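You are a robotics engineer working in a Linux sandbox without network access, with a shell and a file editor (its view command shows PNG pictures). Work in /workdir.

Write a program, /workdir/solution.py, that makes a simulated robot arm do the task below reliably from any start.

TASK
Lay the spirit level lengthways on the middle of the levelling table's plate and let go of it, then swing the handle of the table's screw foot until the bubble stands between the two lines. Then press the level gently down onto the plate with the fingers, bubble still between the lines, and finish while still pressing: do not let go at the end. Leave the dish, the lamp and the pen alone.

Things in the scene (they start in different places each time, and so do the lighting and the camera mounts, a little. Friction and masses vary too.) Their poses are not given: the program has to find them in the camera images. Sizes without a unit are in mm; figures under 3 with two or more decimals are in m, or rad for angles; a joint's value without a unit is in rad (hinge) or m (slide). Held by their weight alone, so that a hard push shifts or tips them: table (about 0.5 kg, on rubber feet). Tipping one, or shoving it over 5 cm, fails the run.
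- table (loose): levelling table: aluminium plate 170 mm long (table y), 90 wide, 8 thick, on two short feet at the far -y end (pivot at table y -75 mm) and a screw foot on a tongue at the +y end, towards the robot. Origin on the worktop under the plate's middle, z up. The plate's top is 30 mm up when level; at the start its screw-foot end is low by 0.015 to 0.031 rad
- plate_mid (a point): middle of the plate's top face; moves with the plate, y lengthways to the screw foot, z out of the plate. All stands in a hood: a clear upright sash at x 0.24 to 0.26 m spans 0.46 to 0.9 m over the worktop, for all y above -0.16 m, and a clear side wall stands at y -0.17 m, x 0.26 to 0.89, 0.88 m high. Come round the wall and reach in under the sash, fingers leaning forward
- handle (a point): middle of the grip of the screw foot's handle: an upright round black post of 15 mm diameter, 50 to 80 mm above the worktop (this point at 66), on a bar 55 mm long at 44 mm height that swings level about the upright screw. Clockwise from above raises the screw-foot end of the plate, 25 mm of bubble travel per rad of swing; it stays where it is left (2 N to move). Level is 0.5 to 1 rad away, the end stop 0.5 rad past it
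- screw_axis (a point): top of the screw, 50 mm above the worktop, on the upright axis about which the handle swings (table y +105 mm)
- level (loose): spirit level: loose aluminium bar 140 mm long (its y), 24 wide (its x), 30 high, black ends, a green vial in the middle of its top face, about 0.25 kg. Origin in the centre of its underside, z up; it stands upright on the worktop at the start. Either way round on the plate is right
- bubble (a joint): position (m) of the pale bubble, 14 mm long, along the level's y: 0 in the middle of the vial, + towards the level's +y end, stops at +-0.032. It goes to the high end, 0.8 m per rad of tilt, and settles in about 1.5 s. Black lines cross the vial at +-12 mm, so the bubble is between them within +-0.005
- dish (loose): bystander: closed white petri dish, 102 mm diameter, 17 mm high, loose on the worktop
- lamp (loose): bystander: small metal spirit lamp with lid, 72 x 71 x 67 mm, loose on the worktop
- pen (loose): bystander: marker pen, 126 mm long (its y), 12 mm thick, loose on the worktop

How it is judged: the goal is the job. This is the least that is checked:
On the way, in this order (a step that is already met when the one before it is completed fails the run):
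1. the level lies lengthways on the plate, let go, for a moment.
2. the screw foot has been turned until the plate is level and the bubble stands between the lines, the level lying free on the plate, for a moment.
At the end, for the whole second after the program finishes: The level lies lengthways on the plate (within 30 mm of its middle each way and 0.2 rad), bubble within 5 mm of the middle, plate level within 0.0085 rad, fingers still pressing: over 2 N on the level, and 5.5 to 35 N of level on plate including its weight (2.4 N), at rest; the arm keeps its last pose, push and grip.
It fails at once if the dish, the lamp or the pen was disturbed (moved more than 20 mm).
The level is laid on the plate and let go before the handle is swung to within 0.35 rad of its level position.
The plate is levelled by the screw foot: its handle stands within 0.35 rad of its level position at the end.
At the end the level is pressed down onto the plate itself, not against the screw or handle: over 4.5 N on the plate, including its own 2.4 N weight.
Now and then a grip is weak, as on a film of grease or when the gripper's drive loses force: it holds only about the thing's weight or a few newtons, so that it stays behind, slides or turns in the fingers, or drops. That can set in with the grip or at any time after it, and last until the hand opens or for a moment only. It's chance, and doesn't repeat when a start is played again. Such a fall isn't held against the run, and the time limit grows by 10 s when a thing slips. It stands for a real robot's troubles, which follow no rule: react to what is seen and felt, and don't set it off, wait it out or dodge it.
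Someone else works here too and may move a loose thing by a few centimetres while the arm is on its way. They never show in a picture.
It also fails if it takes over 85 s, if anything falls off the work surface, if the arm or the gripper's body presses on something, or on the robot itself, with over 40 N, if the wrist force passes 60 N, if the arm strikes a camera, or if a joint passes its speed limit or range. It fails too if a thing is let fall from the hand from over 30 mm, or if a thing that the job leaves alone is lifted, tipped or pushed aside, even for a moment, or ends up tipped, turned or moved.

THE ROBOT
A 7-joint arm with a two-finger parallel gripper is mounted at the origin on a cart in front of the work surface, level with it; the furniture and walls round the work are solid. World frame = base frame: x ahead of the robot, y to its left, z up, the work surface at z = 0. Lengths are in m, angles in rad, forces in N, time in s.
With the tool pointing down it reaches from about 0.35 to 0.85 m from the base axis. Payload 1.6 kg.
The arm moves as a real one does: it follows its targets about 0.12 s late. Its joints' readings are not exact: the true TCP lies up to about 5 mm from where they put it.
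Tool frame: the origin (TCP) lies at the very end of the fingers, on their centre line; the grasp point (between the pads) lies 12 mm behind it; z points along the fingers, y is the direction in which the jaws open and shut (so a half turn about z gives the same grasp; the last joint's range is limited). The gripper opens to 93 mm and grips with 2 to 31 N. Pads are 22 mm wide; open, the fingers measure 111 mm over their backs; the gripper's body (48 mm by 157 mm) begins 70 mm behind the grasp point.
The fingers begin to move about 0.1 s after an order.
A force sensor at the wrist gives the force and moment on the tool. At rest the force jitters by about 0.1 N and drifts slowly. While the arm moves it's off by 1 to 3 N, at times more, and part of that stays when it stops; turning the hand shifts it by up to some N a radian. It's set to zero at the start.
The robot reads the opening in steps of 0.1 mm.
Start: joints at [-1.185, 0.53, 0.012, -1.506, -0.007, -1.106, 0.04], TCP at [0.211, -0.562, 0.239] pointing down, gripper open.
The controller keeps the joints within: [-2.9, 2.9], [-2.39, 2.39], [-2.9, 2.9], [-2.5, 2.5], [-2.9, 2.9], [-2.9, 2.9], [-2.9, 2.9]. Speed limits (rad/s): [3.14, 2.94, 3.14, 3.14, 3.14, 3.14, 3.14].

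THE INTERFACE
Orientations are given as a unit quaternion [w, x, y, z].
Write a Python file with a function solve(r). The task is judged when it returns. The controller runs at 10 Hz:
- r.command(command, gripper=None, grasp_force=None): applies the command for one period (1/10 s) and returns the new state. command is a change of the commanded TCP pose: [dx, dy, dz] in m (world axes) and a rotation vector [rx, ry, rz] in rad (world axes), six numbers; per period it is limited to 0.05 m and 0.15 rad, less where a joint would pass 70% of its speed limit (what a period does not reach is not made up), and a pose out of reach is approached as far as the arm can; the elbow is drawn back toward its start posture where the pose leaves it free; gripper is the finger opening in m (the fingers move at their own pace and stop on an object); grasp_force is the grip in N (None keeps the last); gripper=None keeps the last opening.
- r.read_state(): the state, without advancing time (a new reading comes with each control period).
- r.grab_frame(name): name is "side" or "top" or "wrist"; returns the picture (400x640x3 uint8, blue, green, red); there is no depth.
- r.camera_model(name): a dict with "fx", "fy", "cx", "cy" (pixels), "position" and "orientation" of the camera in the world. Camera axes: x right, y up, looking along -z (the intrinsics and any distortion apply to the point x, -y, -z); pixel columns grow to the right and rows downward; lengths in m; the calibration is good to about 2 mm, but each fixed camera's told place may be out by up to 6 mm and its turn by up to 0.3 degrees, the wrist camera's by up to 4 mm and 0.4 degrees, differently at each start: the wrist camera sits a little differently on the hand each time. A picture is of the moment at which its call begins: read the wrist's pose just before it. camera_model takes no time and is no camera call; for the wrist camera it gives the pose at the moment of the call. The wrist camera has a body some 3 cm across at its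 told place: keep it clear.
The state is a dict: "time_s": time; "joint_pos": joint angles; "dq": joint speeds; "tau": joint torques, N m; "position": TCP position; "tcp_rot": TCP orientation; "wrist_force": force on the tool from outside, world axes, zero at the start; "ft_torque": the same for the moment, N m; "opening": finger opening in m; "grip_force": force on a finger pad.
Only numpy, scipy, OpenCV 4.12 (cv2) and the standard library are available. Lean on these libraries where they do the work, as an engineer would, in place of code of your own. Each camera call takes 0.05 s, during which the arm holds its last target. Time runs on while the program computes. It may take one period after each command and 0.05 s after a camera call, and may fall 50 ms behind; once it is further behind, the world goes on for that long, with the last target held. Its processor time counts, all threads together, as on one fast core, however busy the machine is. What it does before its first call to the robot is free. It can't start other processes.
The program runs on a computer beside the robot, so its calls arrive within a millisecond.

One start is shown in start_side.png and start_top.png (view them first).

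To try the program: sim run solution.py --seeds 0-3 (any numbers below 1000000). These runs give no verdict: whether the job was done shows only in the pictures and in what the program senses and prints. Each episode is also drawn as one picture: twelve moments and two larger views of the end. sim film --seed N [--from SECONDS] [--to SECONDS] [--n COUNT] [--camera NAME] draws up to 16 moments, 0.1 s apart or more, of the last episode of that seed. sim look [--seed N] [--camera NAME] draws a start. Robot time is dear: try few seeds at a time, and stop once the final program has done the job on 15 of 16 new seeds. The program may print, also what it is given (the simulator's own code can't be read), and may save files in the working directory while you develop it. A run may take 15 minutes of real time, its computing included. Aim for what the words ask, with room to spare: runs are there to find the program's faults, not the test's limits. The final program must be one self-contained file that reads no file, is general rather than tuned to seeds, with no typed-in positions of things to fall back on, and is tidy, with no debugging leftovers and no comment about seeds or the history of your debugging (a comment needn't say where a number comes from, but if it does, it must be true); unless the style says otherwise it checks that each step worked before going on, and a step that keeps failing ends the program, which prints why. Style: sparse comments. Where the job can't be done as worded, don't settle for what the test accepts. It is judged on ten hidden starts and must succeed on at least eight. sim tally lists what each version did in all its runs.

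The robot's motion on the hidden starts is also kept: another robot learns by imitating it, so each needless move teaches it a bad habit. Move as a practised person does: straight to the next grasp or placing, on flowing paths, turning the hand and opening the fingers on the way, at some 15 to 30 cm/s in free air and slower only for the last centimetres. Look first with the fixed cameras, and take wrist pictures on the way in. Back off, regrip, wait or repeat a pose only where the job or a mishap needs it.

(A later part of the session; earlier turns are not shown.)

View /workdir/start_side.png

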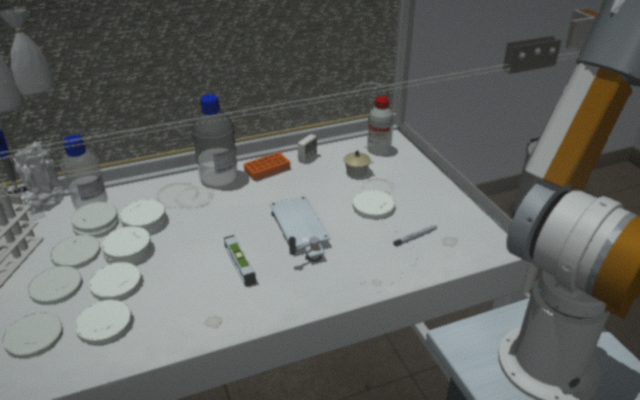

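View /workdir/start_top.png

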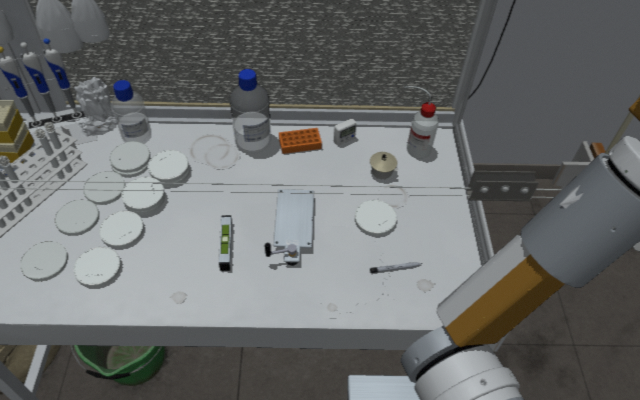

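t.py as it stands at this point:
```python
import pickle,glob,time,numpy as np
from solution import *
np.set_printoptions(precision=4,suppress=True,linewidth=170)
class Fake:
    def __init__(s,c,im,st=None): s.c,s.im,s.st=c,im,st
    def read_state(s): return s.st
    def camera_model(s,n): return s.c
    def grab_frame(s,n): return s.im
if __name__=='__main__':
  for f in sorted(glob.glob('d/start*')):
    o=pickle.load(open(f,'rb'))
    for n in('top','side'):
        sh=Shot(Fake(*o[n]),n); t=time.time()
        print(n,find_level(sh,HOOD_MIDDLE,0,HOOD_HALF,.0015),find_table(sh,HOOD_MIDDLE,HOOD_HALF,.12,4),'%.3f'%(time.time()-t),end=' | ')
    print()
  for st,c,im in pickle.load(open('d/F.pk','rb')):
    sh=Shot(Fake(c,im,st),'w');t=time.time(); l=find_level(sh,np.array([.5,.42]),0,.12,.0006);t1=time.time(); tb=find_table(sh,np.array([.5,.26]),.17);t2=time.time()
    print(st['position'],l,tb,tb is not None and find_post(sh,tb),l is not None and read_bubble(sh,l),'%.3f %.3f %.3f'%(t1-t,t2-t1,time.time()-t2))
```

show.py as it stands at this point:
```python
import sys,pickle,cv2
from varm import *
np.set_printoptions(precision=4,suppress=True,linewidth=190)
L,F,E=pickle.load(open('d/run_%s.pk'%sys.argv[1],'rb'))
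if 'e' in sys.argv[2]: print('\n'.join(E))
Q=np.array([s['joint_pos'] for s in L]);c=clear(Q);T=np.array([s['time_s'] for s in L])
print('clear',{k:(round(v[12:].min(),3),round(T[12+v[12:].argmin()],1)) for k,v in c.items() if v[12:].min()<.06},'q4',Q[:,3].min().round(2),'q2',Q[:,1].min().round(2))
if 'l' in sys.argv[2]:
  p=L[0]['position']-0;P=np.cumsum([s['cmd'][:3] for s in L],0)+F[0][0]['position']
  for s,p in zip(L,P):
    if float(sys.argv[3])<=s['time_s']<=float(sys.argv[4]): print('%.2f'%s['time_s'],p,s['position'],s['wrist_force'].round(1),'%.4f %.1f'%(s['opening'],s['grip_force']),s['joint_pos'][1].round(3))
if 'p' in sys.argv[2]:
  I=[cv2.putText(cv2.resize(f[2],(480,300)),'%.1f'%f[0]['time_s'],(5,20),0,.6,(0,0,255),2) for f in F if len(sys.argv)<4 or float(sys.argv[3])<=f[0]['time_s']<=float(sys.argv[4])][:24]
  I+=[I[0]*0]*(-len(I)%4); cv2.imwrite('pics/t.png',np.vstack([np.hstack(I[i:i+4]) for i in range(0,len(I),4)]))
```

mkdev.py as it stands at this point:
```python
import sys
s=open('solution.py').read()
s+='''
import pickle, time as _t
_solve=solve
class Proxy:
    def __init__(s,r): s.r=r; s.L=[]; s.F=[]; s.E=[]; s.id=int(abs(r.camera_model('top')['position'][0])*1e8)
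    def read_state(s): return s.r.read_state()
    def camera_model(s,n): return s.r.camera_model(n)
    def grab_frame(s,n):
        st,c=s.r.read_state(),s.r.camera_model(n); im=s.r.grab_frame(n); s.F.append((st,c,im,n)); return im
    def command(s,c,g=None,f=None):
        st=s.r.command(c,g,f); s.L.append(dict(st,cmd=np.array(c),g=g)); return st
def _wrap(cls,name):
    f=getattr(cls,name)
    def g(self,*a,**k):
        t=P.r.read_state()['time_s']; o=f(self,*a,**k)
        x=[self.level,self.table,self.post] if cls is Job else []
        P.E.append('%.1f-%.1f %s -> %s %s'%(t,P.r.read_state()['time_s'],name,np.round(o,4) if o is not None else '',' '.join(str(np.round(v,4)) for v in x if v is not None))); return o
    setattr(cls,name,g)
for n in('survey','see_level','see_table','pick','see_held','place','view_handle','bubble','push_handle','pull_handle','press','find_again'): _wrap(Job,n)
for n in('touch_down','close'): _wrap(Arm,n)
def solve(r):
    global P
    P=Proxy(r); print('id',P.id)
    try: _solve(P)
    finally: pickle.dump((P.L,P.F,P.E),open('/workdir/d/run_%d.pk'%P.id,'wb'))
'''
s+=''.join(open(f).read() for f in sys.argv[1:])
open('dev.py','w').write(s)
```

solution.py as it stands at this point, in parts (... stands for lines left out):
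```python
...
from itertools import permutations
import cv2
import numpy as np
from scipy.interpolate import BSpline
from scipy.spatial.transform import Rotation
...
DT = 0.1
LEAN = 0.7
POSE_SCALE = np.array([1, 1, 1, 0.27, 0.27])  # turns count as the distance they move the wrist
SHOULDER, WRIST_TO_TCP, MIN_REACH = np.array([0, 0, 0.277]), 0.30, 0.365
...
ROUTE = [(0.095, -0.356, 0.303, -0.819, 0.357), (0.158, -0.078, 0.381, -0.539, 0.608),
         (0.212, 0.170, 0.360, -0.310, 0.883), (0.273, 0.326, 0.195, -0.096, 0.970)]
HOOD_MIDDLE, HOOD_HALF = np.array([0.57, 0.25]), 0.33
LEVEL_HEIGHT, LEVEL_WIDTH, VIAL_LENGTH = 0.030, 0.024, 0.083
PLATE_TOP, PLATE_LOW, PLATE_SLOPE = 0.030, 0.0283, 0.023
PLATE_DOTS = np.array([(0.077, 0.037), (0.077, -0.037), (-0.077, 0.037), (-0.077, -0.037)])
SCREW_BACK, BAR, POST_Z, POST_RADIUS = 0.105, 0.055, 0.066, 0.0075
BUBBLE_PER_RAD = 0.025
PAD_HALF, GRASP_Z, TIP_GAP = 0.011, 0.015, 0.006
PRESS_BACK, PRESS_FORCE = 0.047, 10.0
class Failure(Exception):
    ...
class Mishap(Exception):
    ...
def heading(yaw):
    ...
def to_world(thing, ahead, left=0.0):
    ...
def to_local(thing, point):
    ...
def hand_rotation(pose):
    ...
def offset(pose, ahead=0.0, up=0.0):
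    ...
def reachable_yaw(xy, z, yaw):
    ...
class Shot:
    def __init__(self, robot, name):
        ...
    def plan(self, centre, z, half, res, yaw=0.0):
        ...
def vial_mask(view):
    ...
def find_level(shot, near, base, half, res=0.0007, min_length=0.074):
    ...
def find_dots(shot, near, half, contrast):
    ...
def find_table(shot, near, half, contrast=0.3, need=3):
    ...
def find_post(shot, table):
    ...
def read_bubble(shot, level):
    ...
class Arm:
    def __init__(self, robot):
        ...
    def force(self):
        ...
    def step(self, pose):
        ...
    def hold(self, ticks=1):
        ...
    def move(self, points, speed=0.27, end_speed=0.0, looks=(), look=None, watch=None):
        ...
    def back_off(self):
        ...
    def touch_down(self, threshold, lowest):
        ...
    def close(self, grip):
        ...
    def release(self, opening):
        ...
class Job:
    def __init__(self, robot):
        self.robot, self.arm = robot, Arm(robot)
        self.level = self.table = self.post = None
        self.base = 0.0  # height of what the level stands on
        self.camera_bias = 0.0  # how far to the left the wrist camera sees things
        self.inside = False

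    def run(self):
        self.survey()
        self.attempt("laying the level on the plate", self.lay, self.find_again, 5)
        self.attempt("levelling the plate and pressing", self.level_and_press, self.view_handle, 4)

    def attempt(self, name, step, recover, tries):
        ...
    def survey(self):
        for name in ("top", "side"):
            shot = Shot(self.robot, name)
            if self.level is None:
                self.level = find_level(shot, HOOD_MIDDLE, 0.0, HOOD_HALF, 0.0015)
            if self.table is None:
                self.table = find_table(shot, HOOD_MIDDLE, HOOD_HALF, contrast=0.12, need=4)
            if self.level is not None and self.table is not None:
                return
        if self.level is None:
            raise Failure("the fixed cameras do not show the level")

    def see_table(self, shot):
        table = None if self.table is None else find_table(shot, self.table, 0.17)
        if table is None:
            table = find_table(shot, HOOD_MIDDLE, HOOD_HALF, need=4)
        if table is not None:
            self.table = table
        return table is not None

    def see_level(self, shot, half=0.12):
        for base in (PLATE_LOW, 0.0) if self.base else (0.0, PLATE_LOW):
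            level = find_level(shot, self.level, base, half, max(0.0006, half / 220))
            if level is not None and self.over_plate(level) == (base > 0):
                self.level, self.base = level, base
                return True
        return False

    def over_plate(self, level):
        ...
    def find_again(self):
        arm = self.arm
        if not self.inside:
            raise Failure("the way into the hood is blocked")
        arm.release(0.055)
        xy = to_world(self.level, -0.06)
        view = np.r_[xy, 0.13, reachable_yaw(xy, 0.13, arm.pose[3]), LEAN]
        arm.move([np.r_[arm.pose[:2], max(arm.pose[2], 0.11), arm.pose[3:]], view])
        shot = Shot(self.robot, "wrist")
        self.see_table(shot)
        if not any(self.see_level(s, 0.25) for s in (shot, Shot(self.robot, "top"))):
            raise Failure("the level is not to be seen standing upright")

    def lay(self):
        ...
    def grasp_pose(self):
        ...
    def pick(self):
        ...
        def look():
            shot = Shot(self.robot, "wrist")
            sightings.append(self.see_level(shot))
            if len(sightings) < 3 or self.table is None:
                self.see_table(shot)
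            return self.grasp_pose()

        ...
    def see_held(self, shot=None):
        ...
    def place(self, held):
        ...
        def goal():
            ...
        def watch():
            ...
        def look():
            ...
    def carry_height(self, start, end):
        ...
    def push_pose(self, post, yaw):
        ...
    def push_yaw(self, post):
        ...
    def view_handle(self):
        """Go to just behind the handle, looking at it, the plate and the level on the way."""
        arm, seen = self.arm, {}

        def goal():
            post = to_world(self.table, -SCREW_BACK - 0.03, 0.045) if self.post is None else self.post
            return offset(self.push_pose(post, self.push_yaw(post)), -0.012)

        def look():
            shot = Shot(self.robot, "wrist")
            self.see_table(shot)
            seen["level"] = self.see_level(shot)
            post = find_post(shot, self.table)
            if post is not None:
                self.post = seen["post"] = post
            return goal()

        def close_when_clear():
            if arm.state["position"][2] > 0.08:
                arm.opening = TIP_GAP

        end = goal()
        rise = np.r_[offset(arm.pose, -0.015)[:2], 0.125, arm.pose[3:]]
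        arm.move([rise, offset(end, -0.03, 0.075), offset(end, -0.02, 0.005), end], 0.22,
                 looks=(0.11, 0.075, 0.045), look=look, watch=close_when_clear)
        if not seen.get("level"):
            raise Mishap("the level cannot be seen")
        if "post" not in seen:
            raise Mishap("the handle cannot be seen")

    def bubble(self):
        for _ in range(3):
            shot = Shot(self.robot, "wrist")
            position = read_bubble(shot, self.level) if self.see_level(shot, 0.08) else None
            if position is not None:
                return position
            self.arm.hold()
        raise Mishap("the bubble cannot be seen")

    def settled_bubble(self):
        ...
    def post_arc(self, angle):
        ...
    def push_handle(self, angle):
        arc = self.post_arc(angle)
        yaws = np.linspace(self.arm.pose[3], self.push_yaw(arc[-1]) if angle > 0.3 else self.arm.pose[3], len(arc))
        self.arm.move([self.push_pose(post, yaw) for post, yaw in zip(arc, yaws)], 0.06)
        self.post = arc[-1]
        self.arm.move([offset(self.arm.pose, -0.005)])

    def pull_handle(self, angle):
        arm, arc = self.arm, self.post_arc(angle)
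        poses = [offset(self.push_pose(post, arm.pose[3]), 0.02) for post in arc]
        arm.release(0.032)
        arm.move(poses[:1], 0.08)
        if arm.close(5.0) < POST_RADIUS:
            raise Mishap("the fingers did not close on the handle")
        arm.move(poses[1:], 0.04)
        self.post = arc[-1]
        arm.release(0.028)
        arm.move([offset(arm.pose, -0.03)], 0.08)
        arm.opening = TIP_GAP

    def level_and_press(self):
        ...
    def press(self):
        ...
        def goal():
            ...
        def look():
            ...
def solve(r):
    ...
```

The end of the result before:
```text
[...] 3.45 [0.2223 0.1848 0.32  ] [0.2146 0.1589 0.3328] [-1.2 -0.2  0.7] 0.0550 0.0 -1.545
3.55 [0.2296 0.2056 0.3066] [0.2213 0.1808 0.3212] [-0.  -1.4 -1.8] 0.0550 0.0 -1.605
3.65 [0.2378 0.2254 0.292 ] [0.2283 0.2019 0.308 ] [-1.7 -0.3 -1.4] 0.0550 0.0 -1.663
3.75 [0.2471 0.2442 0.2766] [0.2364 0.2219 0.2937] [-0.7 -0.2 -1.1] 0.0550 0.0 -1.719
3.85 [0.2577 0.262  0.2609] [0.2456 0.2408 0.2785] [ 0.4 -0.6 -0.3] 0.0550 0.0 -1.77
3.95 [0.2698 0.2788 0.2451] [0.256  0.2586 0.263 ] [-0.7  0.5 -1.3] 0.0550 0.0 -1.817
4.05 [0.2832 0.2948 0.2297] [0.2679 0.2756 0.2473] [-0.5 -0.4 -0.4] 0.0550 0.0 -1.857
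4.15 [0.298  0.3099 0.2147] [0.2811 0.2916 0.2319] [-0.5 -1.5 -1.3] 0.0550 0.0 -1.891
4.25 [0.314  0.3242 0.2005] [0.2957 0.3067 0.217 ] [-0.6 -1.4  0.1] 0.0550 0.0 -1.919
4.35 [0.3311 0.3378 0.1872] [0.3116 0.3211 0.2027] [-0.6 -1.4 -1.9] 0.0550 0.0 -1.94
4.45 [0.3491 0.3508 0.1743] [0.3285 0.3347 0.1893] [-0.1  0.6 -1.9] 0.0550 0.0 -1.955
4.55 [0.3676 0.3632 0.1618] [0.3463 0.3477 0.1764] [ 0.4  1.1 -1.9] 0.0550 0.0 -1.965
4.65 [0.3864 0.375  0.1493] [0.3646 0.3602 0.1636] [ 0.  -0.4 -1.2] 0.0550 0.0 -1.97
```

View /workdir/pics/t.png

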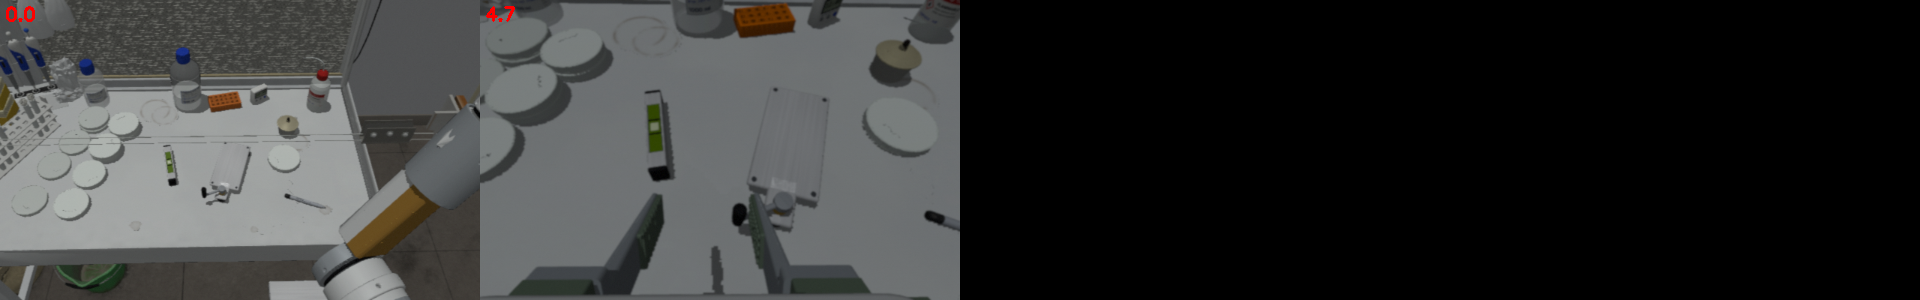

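```bash
cd /workdir; python3 - <<'E'
s=open('solution.py').read()
s=s.replace("        self.level = self.table = self.post = None\n","        self.level = self.table = None\n        self.handle = None  # the post's place in the table's frame\n")
s=s.replace("""    def run(self):""","""    @property
    def post(self):
        return to_world(self.table, *self.handle)

    def run(self):""")
s=s.replace("""contrast=0.12, need=4)
""","""contrast=0.12, need=4)
                self.see_post(shot)
""")
s=s.replace("""    def see_level(self""","""    def see_post(self, shot):
        post = None if self.table is None else find_post(shot, self.table)
        if post is not None:
            self.handle = to_local(self.table, post)
        return post is not None

    def see_level(self""")
s=s.replace("""                self.see_table(shot)
            return self.grasp_pose()""","""                self.see_table(shot)
                self.see_post(shot)
            return self.grasp_pose()""")
a=s.index("        arm, seen = self.arm, {}");b=s.index("    def bubble(self)")
s=s[:a]+'''        arm, seen = self.arm, set()

        def goal():
            return offset(self.push_pose(self.post, self.push_yaw(self.post)), -0.012)

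        def look():
            shot = Shot(self.robot, "wrist")
            self.see_table(shot)
            if self.see_level(shot):
                seen.add("level")
            if self.see_post(shot):
                seen.add("handle")
                return goal()
            return None

        def close_when_clear():
            if arm.state["position"][2] > 0.08:
                arm.opening = TIP_GAP

        def rise():
            return np.r_[offset(arm.pose, -0.015)[:2], 0.125, arm.pose[3:]]

        if self.handle is None:
            xy = to_world(self.table, -SCREW_BACK - 0.06)
            arm.move([rise(), np.r_[xy, 0.13, reachable_yaw(xy, 0.13, self.table[2]), LEAN]], watch=close_when_clear)
            look()
        if self.handle is not None:
            end = goal()
            arm.move([rise(), offset(end, -0.03, 0.075), offset(end, -0.02, 0.005), end], 0.22,
                     looks=(0.11, 0.075, 0.045), look=look, watch=close_when_clear)
        for thing in ("level", "handle"):
            if thing not in seen:
                raise Mishap(f"the {thing} cannot be seen")

'''+s[b:]
s=s.replace("self.post = arc[-1]","self.handle = to_local(self.table, arc[-1])")
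open('solution.py','w').write(s)
E
sed -i "s/np.round(o,4) if/np.round(o*1.,4) if/; s/self.table,self.post\]/self.table,self.handle]/; s/'see_table',/'see_table','see_post',/" mkdev.py
sed -i "s/^    print()/    sh=Shot(Fake(*o['top']),n);tb=find_table(sh,HOOD_MIDDLE,HOOD_HALF,.12,4);p=find_post(sh,tb);print(p is not None and to_local(tb,p))/" t.py; python3 t.py | head -12 | sed 's/.*| //'
python3 mkdev.py; sim run dev.py --seeds 0; python3 show.py 27355851 elp 4.5 30 | sed 's/np.float64//g'
```

View /workdir/pics/t.png

```text
False
False
False
False
False
False
False
False
False
False
False
False
seed 0: ran (20.1 s)
  peaks (forces smoothed over 0.04 s; joint_speed as a share of its limit): {'wrist_N': 9.6, 'joint_speed': 0.26}
  printed:
    id 27355851
    pressing with 9.4 N, bubble +2.0 mm from the middle
seed 0 drawn, picture: /workdir/pics/film_20_0.png
1 run
0.1-0.1 see_post -> 0.0 [0.528 0.442 0.187] [ 0.5152  0.2513 -0.2672]
0.0-0.1 survey ->  [0.528 0.442 0.187] [ 0.5152  0.2513 -0.2672]
4.7-4.7 see_level -> 1.0 [0.525  0.4449 0.19  ] [ 0.5152  0.2513 -0.2672]
4.7-4.7 see_table -> 1.0 [0.525  0.4449 0.19  ] [ 0.5127  0.252  -0.2706]
4.7-4.7 see_post -> 1.0 [0.525  0.4449 0.19  ] [ 0.5127  0.252  -0.2706] [-0.1408  0.0432]
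5.0-5.0 see_level -> 1.0 [0.5242 0.4441 0.1912] [ 0.5127  0.252  -0.2706] [-0.1408  0.0432]
5.0-5.0 see_table -> 1.0 [0.5242 0.4441 0.1912] [ 0.5125  0.2515 -0.2729] [-0.1408  0.0432]
5.0-5.0 see_post -> 0.0 [0.5242 0.4441 0.1912] [ 0.5125  0.2515 -0.2729] [-0.1408  0.0432]
5.4-5.4 see_level -> 1.0 [0.5237 0.4437 0.1916] [ 0.5125  0.2515 -0.2729] [-0.1408  0.0432]
5.7-5.7 see_level -> 1.0 [0.5235 0.4434 0.19  ] [ 0.5125  0.2515 -0.2729] [-0.1408  0.0432]
6.5-6.8 close -> 0.024 
6.8-6.9 see_held -> [-0.0043 -0.0008] [0.5235 0.4434 0.19  ] [ 0.5125  0.2515 -0.2729] [-0.1408  0.0432]
0.1-6.9 pick -> [-0.0043 -0.0008] [0.5235 0.4434 0.19  ] [ 0.5125  0.2515 -0.2729] [-0.1408  0.0432]
7.7-7.7 see_table -> 0.0 [0.5235 0.4434 0.19  ] [ 0.5125  0.2515 -0.2729] [-0.1408  0.0432]
7.7-7.7 see_held -> [-0.0042 -0.0008] [0.5235 0.4434 0.19  ] [ 0.5125  0.2515 -0.2729] [-0.1408  0.0432]
7.9-7.9 see_table -> 0.0 [0.5235 0.4434 0.19  ] [ 0.5125  0.2515 -0.2729] [-0.1408  0.0432]
7.9-7.9 see_held -> [-0.0042 -0.0008] [0.5235 0.4434 0.19  ] [ 0.5125  0.2515 -0.2729] [-0.1408  0.0432]
8.3-8.3 see_table -> 0.0 [0.5235 0.4434 0.19  ] [ 0.5125  0.2515 -0.2729] [-0.1408  0.0432]
8.3-8.3 see_held -> [-0.0042 -0.0008] [0.5235 0.4434 0.19  ] [ 0.5125  0.2515 -0.2729] [-0.1408  0.0432]
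8.9-9.6 touch_down -> -2.9654 
6.9-9.8 place ->  [ 0.5125  0.2515 -0.2729] [ 0.5125  0.2515 -0.2729] [-0.1408  0.0432]
10.8-10.8 see_table -> 1.0 [ 0.5125  0.2515 -0.2729] [ 0.5132  0.252  -0.268 ] [-0.1408  0.0432]
10.8-10.8 see_level -> 1.0 [ 0.5148  0.2502 -0.2704] [ 0.5132  0.252  -0.268 ] [-0.1408  0.0432]
10.8-10.8 see_post -> 0.0 [ 0.5148  0.2502 -0.2704] [ 0.5132  0.252  -0.268 ] [-0.1408  0.0432]
11.1-11.1 see_table -> 1.0 [ 0.5148  0.2502 -0.2704] [ 0.5135  0.2515 -0.2666] [-0.1408  0.0432]
11.1-11.1 see_level -> 1.0 [ 0.5152  0.2499 -0.2725] [ 0.5135  0.2515 -0.2666] [-0.1408  0.0432]
11.1-11.1 see_post -> 0.0 [ 0.5152  0.2499 -0.2725] [ 0.5135  0.2515 -0.2666] [-0.1408  0.0432]
11.3-11.3 see_table -> 1.0 [ 0.5152  0.2499 -0.2725] [ 0.5137  0.2512 -0.2698] [-0.1408  0.0432]
11.3-11.3 see_level -> 1.0 [ 0.5154  0.2497 -0.2723] [ 0.5137  0.2512 -0.2698] [-0.1408  0.0432]
11.3-11.3 see_post -> 1.0 [ 0.5154  0.2497 -0.2723] [ 0.5137  0.2512 -0.2698] [-0.141   0.0437]
9.8-12.0 view_handle ->  [ 0.5154  0.2497 -0.2723] [ 0.5137  0.2512 -0.2698] [-0.141   0.0437]
12.1-12.1 see_level -> 1.0 [ 0.5154  0.2494 -0.2752] [ 0.5137  0.2512 -0.2698] [-0.141   0.0437]
12.0-12.1 bubble -> 0.0241 [ 0.5154  0.2494 -0.2752] [ 0.5137  0.2512 -0.2698] [-0.141   0.0437]
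12.1-15.3 push_handle ->  [ 0.5154  0.2494 -0.2752] [ 0.5137  0.2512 -0.2698] [-0.0921  0.0544]
15.4-15.4 see_level -> 1.0 [ 0.5179  0.2509 -0.2663] [ 0.5137  0.2512 -0.2698] [-0.0921  0.0544]
15.3-15.4 bubble -> 0.0026 [ 0.5179  0.2509 -0.2663] [ 0.5137  0.2512 -0.2698] [-0.0921  0.0544]
15.8-15.8 see_level -> 1.0 [ 0.5179  0.251  -0.2676] [ 0.5137  0.2512 -0.2698] [-0.0921  0.0544]
15.7-15.8 bubble -> 0.0018 [ 0.5179  0.251  -0.2676] [ 0.5137  0.2512 -0.2698] [-0.0921  0.0544]
16.1-16.1 see_level -> 1.0 [ 0.518   0.251  -0.2673] [ 0.5137  0.2512 -0.2698] [-0.0921  0.0544]
16.1-16.1 bubble -> 0.0018 [ 0.518   0.251  -0.2673] [ 0.5137  0.2512 -0.2698] [-0.0921  0.0544]
16.9-16.9 see_level -> 1.0 [ 0.5167  0.2515 -0.2663] [ 0.5137  0.2512 -0.2698] [-0.0921  0.0544]
17.6-18.2 touch_down -> -0.6517 
18.8-18.8 see_level -> 1.0 [ 0.5176  0.2515 -0.265 ] [ 0.5137  0.2512 -0.2698] [-0.0921  0.0544]
18.8-18.8 bubble -> 0.002 [ 0.5176  0.2515 -0.265 ] [ 0.5137  0.2512 -0.2698] [-0.0921  0.0544]
16.1-18.8 press ->  [ 0.5176  0.2515 -0.265 ] [ 0.5137  0.2512 -0.2698] [-0.0921  0.0544]
clear {'fore': ((0.019), (17.6)), 'wrist': ((0.039), (10.8)), 's_hand': ((0.056), (3.0)), 'body': ((0.046), (1.4)), 's_body': ((0.046), (3.4)), 'cam': ((0.043), (4.0)), 's_fing': ((0.047), (3.0))} q4 -2.42 q2 -1.97
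4.55 [0.3676 0.3632 0.1618] [0.3463 0.3477 0.1764] [ 0.4  1.1 -1.9] 0.0550 0.0 -1.965
4.65 [0.3864 0.375  0.1493] [0.3646 0.3602 0.1636] [ 0.  -0.4 -1.2] 0.0550 0.0 -1.97
4.80 [0.4043 0.3875 0.1366] [0.387  0.3736 0.1483] [-1.6 -1.3 -1.1] 0.0550 0.0 -1.971
4.90 [0.4228 0.3989 0.1234] [0.4021 0.3846 0.1383] [-0.4 -1.4  0.2] 0.0550 0.0 -1.97
5.00 [0.4402 0.4091 0.1105] [0.4199 0.3957 0.1252] [ 0.2 -1.3 -0.6] 0.0550 0.0 -1.966
5.15 [0.4556 0.4169 0.098 ] [0.4406 0.4071 0.1093] [-3.3 -1.3 -1.8] 0.0550 0.0 -1.956
5.25 [0.47   0.4237 0.0858] [0.4536 0.4147 0.1002] [-1.2 -2.7  0.3] 0.0550 0.0 -1.949
5.35 [0.4829 0.4294 0.0741] [0.4676 0.4215 0.0879] [-0.5 -0.4  0.5] 0.0550 0.0 -1.941
5.50 [0.4934 0.4335 0.063 ] [0.483  0.4279 0.0736] [-1.9 -1.2 -0.5] 0.0550 0.0 -1.932
5.60 [0.5026 0.437  0.0527] [0.4921 0.4322 0.0654] [-1.3 -0.2  0.2] 0.0550 0.0 -1.926
5.75 [0.5098 0.4394 0.0433] [0.5027 0.4363 0.052 ] [-0.8 -1.  -0.1] 0.0550 0.0 -1.917
5.85 [0.5157 0.4412 0.0351] [0.5091 0.4386 0.0453] [-0.7 -0.8 -0.6] 0.0550 0.0 -1.912
5.95 [0.5201 0.4425 0.0282] [0.5148 0.4405 0.0365] [ 0.3 -0.5 -0.1] 0.0550 0.0 -1.906
6.05 [0.5232 0.4433 0.0229] [0.5193 0.4418 0.0292] [-0.9 -0.5 -0.4] 0.0550 0.0 -1.899
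6.15 [0.5253 0.4438 0.0191] [0.5227 0.4426 0.0239] [-0.9 -0.3 -0.2] 0.0550 0.0 -1.89
6.25 [0.5265 0.444  0.0168] [0.5251 0.443  0.02  ] [-1.5 -0.6 -0.5] 0.0550 0.0 -1.88
6.35 [0.527  0.4441 0.0158] [0.5268 0.4429 0.0176] [-1.  -0.4 -0.2] 0.0550 0.0 -1.869
6.45 [0.5274 0.4442 0.015 ] [0.5275 0.4434 0.0164] [-1.1 -0.2 -0.5] 0.0550 0.0 -1.856
6.55 [0.5274 0.4442 0.015 ] [0.5276 0.4437 0.0157] [-1.3 -0.7 -0.6] 0.0550 0.0 -1.843
6.65 [0.5274 0.4442 0.015 ] [0.5276 0.4439 0.0155] [-1.  -0.5 -0.7] 0.0365 0.0 -1.829
6.75 [0.5274 0.4442 0.015 ] [0.5275 0.444  0.0155] [-1.2 -0.4  0.4] 0.0240 16.0 -1.816
6.85 [0.5274 0.4442 0.015 ] [0.5275 0.444  0.0155] [-0.9 -0.8  0.3] 0.0240 16.0 -1.803
7.00 [0.5274 0.4438 0.021 ] [0.527  0.4441 0.0157] [-1.2  0.  -3.2] 0.0240 16.0 -1.787
7.10 [0.5272 0.441  0.0325] [0.527  0.4431 0.0197] [-0.7  0.2 -3.2] 0.0240 16.0 -1.771
7.20 [0.5267 0.4324 0.0471] [0.5265 0.4407 0.0301] [-1.3  0.2 -3.5] 0.0240 16.0 -1.743
7.30 [0.5259 0.4176 0.0601] [0.5258 0.4335 0.0449] [-1.   0.  -3.4] 0.0240 16.0 -1.709
7.40 [0.525  0.4008 0.0691] [0.5252 0.4207 0.0587] [-1.2  0.5 -1.1] 0.0240 16.0 -1.679
7.50 [0.524  0.3831 0.0753] [0.5244 0.4044 0.0686] [-1.2  0.2 -2.4] 0.0240 16.0 -1.655
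7.60 [0.5231 0.365  0.0793] [0.5239 0.3864 0.0756] [-0.8  0.2 -3.4] 0.0240 16.0 -1.638
7.75 [0.5221 0.3466 0.0816] [0.5229 0.3638 0.0796] [-1.7  0.3 -2.6] 0.0240 16.0 -1.623
7.85 [0.5211 0.3282 0.0822] [0.5225 0.3486 0.0811] [ 0.1  0.4 -2.5] 0.0240 16.0 -1.616
8.00 [0.5201 0.3115 0.0814] [0.521  0.3265 0.082 ] [-1.7 -0.2 -2.8] 0.0240 16.0 -1.606
8.10 [0.5193 0.2966 0.0793] [0.5206 0.3134 0.0815] [-0.6  0.2 -2.2] 0.0240 16.0 -1.602
8.20 [0.5186 0.2837 0.0762] [0.5196 0.2983 0.0794] [-1.9  0.3 -2.5] 0.0240 16.0 -1.599
8.30 [0.518  0.2728 0.0723] [0.5188 0.2849 0.0764] [ 0.  -0.7 -2.9] 0.0240 16.0 -1.597
8.45 [0.5176 0.2641 0.0676] [0.518  0.2719 0.0719] [-1.4 -0.1 -2.5] 0.0240 16.0 -1.597
8.55 [0.5172 0.2576 0.0623] [0.5179 0.2656 0.0686] [-0.6 -0.4 -3. ] 0.0240 16.0 -1.598
8.65 [0.517  0.2535 0.0568] [0.5173 0.2589 0.0631] [-0.8 -2.  -3.7] 0.0240 16.0 -1.6
8.75 [0.5169 0.2516 0.0519] [0.517  0.2541 0.0575] [ 0.1 -0.1 -2.9] 0.0240 16.0 -1.604
8.85 [0.5168 0.2511 0.0485] [0.5169 0.2518 0.0527] [-1.2  0.  -3.6] 0.0240 16.0 -1.607
8.95 [0.5168 0.2511 0.0473] [0.5169 0.251  0.0492] [-1.7 -0.7 -3.2] 0.0240 16.0 -1.608
9.05 [0.5168 0.2511 0.0463] [0.517  0.2507 0.0475] [-1.2 -0.8 -3.1] 0.0240 16.0 -1.607
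9.15 [0.5168 0.2511 0.0453] [0.517  0.2507 0.0466] [-0.6 -0.3 -2.8] 0.0240 16.0 -1.604
9.25 [0.5168 0.2511 0.0443] [0.517  0.2509 0.0458] [-0.8 -0.2 -2.6] 0.0240 16.0 -1.601
9.35 [0.5168 0.2511 0.0433] [0.5169 0.2509 0.0447] [-0.2 -0.2 -3. ] 0.0240 16.0 -1.598
9.45 [0.5168 0.2511 0.0423] [0.5171 0.2508 0.0439] [-1.  -0.  -1.1] 0.0240 16.0 -1.596
9.55 [0.5168 0.2511 0.0413] [0.5175 0.2506 0.0437] [-1.5  0.1  2.7] 0.0240 16.0 -1.594
9.65 [0.5168 0.2511 0.0413] [0.5178 0.2504 0.0436] [-2.4  0.1  7. ] 0.0240 16.0 -1.592
9.75 [0.5168 0.2511 0.0413] [0.5167 0.2506 0.0417] [-0.9 -0.7 -0.7] 0.0379 0.0 -1.589
9.85 [0.5157 0.2514 0.0472] [0.5165 0.2505 0.0418] [-0.4 -0.1 -0.2] 0.0415 0.0 -1.585
9.95 [0.5125 0.2525 0.0587] [0.5155 0.2501 0.0464] [-0.8  0.  -1.6] 0.0419 0.0 -1.574
10.05 [0.5055 0.2552 0.0749] [0.5125 0.2512 0.0578] [-0.5  0.9 -1.4] 0.0420 0.0 -1.552
10.15 [0.4933 0.26   0.0919] [0.5061 0.2541 0.0735] [-0.2  1.1 -1.8] 0.0420 0.0 -1.523
10.25 [0.4782 0.2664 0.1051] [0.4953 0.2589 0.0901] [-2.2  0.2 -0.4] 0.0420 0.0 -1.49
10.35 [0.4612 0.2736 0.1144] [0.4808 0.2653 0.104 ] [-0.4 -1.7 -1.2] 0.0420 0.0 -1.461
10.45 [0.4433 0.2814 0.1202] [0.4641 0.2726 0.1138] [-0.9  0.8 -1. ] 0.0234 0.0 -1.439
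10.55 [0.425  0.2895 0.1232] [0.4463 0.2803 0.1201] [ 0.1 -0.6  0.5] 0.0082 0.0 -1.424
10.65 [0.4066 0.2977 0.1235] [0.428  0.2883 0.1234] [ 0.1 -1.2  0.7] 0.0063 0.0 -1.414
10.75 [0.3891 0.3056 0.1214] [0.4096 0.2963 0.124 ] [-1.1 -1.9  0.9] 0.0060 0.0 -1.409
10.90 [0.3738 0.3127 0.117 ] [0.3887 0.306  0.1222] [ 0.4 -1.  -0.6] 0.0060 0.0 -1.41
11.00 [0.3612 0.3187 0.1104] [0.3767 0.3119 0.1187] [-0.4 -0.6 -1. ] 0.0060 0.0 -1.415
11.15 [0.352  0.3236 0.1016] [0.3613 0.3188 0.1106] [-1.5 -0.3 -0.9] 0.0060 0.0 -1.429
11.25 [0.3469 0.3271 0.0913] [0.3541 0.3232 0.103 ] [-0.9  0.2  0.1] 0.0060 0.0 -1.443
11.40 [0.3473 0.3291 0.0813] [0.3477 0.3267 0.091 ] [-1.  -0.9 -0.7] 0.0060 0.0 -1.466
11.50 [0.35   0.3301 0.0734] [0.3476 0.3292 0.0832] [-1.2 -0.5 -2.1] 0.0060 0.0 -1.481
11.60 [0.354  0.3306 0.0684] [0.3494 0.3296 0.0752] [-1.6 -0.4 -0.5] 0.0060 0.0 -1.498
11.70 [0.3576 0.3307 0.0658] [0.3532 0.3292 0.0698] [-1.1 -1.  -0.5] 0.0060 0.0 -1.511
11.80 [0.3601 0.3308 0.0647] [0.3572 0.3297 0.0668] [-0.7 -0.2 -0.4] 0.0060 0.0 -1.519
11.90 [0.3612 0.3309 0.0643] [0.3599 0.3301 0.0655] [-0.2 -0.6 -0.7] 0.0060 0.0 -1.523
12.00 [0.3622 0.3309 0.064 ] [0.3611 0.3303 0.0647] [-0.7 -0.6 -0.8] 0.0060 0.0 -1.526
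12.15 [0.3681 0.3312 0.064 ] [0.3626 0.3306 0.0639] [-0.7 -0.6 -0.8] 0.0060 0.0 -1.529
12.25 [0.3732 0.3319 0.064 ] [0.367  0.3313 0.064 ] [-1.   0.5 -0.5] 0.0060 0.0 -1.53
12.35 [0.3767 0.3328 0.064 ] [0.3725 0.3316 0.0643] [-0.4  0.1 -0.8] 0.0060 0.0 -1.53
12.45 [0.3791 0.3337 0.064 ] [0.3768 0.3323 0.0647] [-1.6 -0.2  0. ] 0.0060 0.0 -1.53
12.55 [0.381  0.3347 0.064 ] [0.3791 0.3331 0.0644] [-4.   0.1  1.7] 0.0060 1.4 -1.529
12.65 [0.383  0.3356 0.064 ] [0.381  0.3342 0.0644] [-3.8 -0.1  1.6] 0.0060 1.4 -1.528
12.75 [0.385  0.3363 0.064 ] [0.3828 0.3353 0.0644] [-4.6 -0.4  2. ] 0.0060 1.4 -1.527
12.85 [0.3871 0.3371 0.064 ] [0.3847 0.3363 0.0645] [-4.3 -0.4  1.5] 0.0060 1.4 -1.527
12.95 [0.3891 0.3377 0.064 ] [0.3867 0.3372 0.0645] [-3.9 -0.7  1.6] 0.0060 1.4 -1.528
13.05 [0.3912 0.3383 0.064 ] [0.3887 0.338  0.0645] [-3.7 -0.1  1.5] 0.0060 1.4 -1.529
13.15 [0.3933 0.3387 0.064 ] [0.3908 0.3387 0.0645] [-3.4  0.3  1.3] 0.0060 1.4 -1.532
13.25 [0.3954 0.3391 0.064 ] [0.3929 0.3394 0.0645] [-4.1  1.   1.3] 0.0059 1.4 -1.534
13.35 [0.3975 0.3395 0.064 ] [0.395  0.34   0.0645] [-3.5  1.1  1.6] 0.0059 1.4 -1.536
13.45 [0.3996 0.3397 0.064 ] [0.3972 0.3405 0.0645] [-4.3  2.2  1.9] 0.0059 1.4 -1.538
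13.55 [0.4018 0.3399 0.064 ] [0.3994 0.3409 0.0646] [-4.   2.3  0.7] 0.0059 1.4 -1.54
13.65 [0.4039 0.34   0.064 ] [0.4016 0.3412 0.0645] [-4.2  1.9  0.2] 0.0059 1.4 -1.541
13.75 [0.406 0.34  0.064] [0.4037 0.3414 0.0645] [-3.8  2.4  0.7] 0.0059 1.4 -1.542
13.85 [0.4081 0.34   0.064 ] [0.4058 0.3415 0.0645] [-4.   2.4  0.9] 0.0059 1.4 -1.542
13.95 [0.4102 0.3398 0.064 ] [0.408  0.3416 0.0645] [-4.6  2.4  0.6] 0.0059 1.4 -1.543
14.05 [0.4123 0.3396 0.064 ] [0.4101 0.3415 0.0644] [-3.8  3.   0.2] 0.0059 1.4 -1.543
14.15 [0.4144 0.3393 0.064 ] [0.4122 0.3413 0.0644] [-3.5  3.4 -0. ] 0.0059 1.4 -1.543
14.25 [0.4165 0.339  0.064 ] [0.4143 0.3411 0.0644] [-3.   2.5 -0.1] 0.0059 1.4 -1.543
14.35 [0.4185 0.3385 0.064 ] [0.4164 0.3408 0.0644] [-2.8  2.7 -0.2] 0.0059 1.4 -1.543
14.45 [0.4206 0.338  0.064 ] [0.4184 0.34   0.0643] [-3.2  2.4 -0.6] 0.0059 1.3 -1.543
14.55 [0.4226 0.3374 0.064 ] [0.4205 0.3393 0.0642] [-3.1  1.8 -0.6] 0.0059 1.1 -1.543
14.65 [0.4243 0.3369 0.064 ] [0.4226 0.3385 0.0642] [-3.1  1.8 -0.4] 0.0060 1.2 -1.543
14.75 [0.4254 0.3366 0.064 ] [0.4244 0.3381 0.0642] [-3.   1.8 -0.5] 0.0060 1.2 -1.541
14.85 [0.426  0.3364 0.064 ] [0.4255 0.3374 0.0641] [-2.8  2.6 -0.3] 0.0060 1.4 -1.537
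14.95 [0.4264 0.3363 0.064 ] [0.4261 0.3371 0.0641] [-2.4  3.2 -0.6] 0.0060 1.6 -1.53
15.05 [0.4265 0.3362 0.064 ] [0.4264 0.3369 0.0641] [-2.4  2.8 -0.3] 0.0060 1.6 -1.521
15.15 [0.424  0.3376 0.064 ] [0.4263 0.3366 0.0642] [-1.9  2.8 -0.9] 0.0060 1.3 -1.513
15.25 [0.423  0.3381 0.064 ] [0.4253 0.3365 0.0644] [-0.4  0.2 -0.4] 0.0060 0.0 -1.505
15.35 [0.4221 0.3386 0.064 ] [0.4238 0.3367 0.0644] [-0.4 -0.6 -0.8] 0.0060 0.0 -1.498
15.50 [0.4221 0.3386 0.064 ] [0.4224 0.338  0.0643] [-0.6 -0.4 -0.5] 0.0060 0.0 -1.488
15.60 [0.4221 0.3386 0.064 ] [0.4224 0.3381 0.0644] [-0.5 -0.7 -0.5] 0.0060 0.0 -1.482
15.70 [0.4221 0.3386 0.064 ] [0.4222 0.3381 0.0642] [-0.4 -0.1 -0.5] 0.0060 0.0 -1.474
15.85 [0.4221 0.3386 0.064 ] [0.422  0.3384 0.0642] [-0.6  0.1 -0.6] 0.0060 0.0 -1.464
15.95 [0.4221 0.3386 0.064 ] [0.4222 0.3383 0.0644] [-0.5  0.3 -0.6] 0.0060 0.0 -1.458
16.05 [0.4221 0.3386 0.064 ] [0.422  0.3384 0.0642] [-0.7 -0.1 -0.7] 0.0060 0.0 -1.451
16.20 [0.4215 0.3387 0.07  ] [0.4217 0.3384 0.0649] [-0.5 -0.4 -1.4] 0.0060 0.0 -1.441
16.30 [0.4221 0.3363 0.0813] [0.4218 0.3376 0.0696] [-0.3 -0.8 -1.5] 0.0060 0.0 -1.429
16.40 [0.4271 0.3275 0.0935] [0.4234 0.3355 0.0801] [-1.9 -0.7 -0.2] 0.0060 0.0 -1.403
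16.50 [0.4345 0.3161 0.1001] [0.4277 0.3292 0.0923] [-0.6  0.5  0.2] 0.0060 0.0 -1.358
16.60 [0.4429 0.304  0.1027] [0.4343 0.3184 0.1003] [-1.2 -0.4 -0.1] 0.0060 0.0 -1.304
16.70 [0.4512 0.2927 0.1024] [0.442  0.3065 0.1033] [-1.5  0.8 -0.5] 0.0060 0.0 -1.247
16.80 [0.4588 0.2831 0.0999] [0.45   0.295  0.1032] [-0.1  0.2 -0.1] 0.0060 0.0 -1.19
16.90 [0.4654 0.2753 0.0959] [0.4574 0.285  0.1011] [ 0.7 -0.1 -0.4] 0.0060 0.0 -1.137
17.05 [0.47   0.2698 0.0909] [0.4647 0.2754 0.0966] [-0.3 -0.7  0.2] 0.0060 0.0 -1.081
17.15 [0.4739 0.266  0.0855] [0.4697 0.2709 0.093 ] [-1.1  0.4  0.3] 0.0060 0.0 -1.057
17.25 [0.4769 0.2637 0.0806] [0.4728 0.267  0.0873] [-1.1 -0.5 -0.3] 0.0060 0.0 -1.034
17.35 [0.4787 0.2627 0.0767] [0.4757 0.2645 0.0825] [-0.7 -0.5 -1. ] 0.0060 0.0 -1.021
17.45 [0.4797 0.2624 0.0742] [0.4779 0.263  0.0785] [-1.1 -0.5 -1.1] 0.0060 0.0 -1.016
17.55 [0.4797 0.2624 0.0741] [0.479  0.2621 0.0756] [-0.7  0.1 -1.4] 0.0060 0.0 -1.017
17.65 [0.4797 0.2624 0.0731] [0.4797 0.2622 0.0748] [-0.9 -0.1 -1.2] 0.0060 0.0 -1.017
17.75 [0.4797 0.2624 0.0721] [0.48   0.2626 0.0739] [-1.   0.1 -0.7] 0.0060 0.0 -1.017
17.85 [0.4797 0.2624 0.0711] [0.4798 0.2627 0.0727] [-0.7  0.4 -0.9] 0.0060 0.0 -1.018
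17.95 [0.4797 0.2624 0.0701] [0.4797 0.2624 0.0715] [-0.7  0.4 -0.2] 0.0060 0.0 -1.018
18.05 [0.4797 0.2624 0.0691] [0.4798 0.2623 0.0705] [-0.5 -0.2 -0.1] 0.0060 0.0 -1.018
18.15 [0.4797 0.2624 0.0681] [0.4798 0.2622 0.0695] [-0.7 -0.2 -0.5] 0.0060 0.0 -1.018
18.25 [0.4797 0.2624 0.0671] [0.4801 0.2622 0.0687] [-2.4 -0.3  3.7] 0.0060 2.2 -1.019
18.35 [0.4797 0.2624 0.0669] [0.4806 0.2621 0.0685] [-2.2 -0.1  7.5] 0.0060 4.0 -1.019
18.45 [0.4797 0.2624 0.0669] [0.4809 0.2621 0.0685] [-2.7 -0.1  8.6] 0.0060 4.5 -1.019
18.55 [0.4797 0.2624 0.0669] [0.481  0.2621 0.0684] [-2.4  0.2  9. ] 0.0060 4.6 -1.019
18.65 [0.4797 0.2624 0.0669] [0.4811 0.262  0.0684] [-2.4  0.4  8.6] 0.0060 4.6 -1.019
18.75 [0.4797 0.2624 0.0669] [0.4811 0.262  0.0684] [-2.5  0.4  8.7] 0.0060 4.6 -1.019
```

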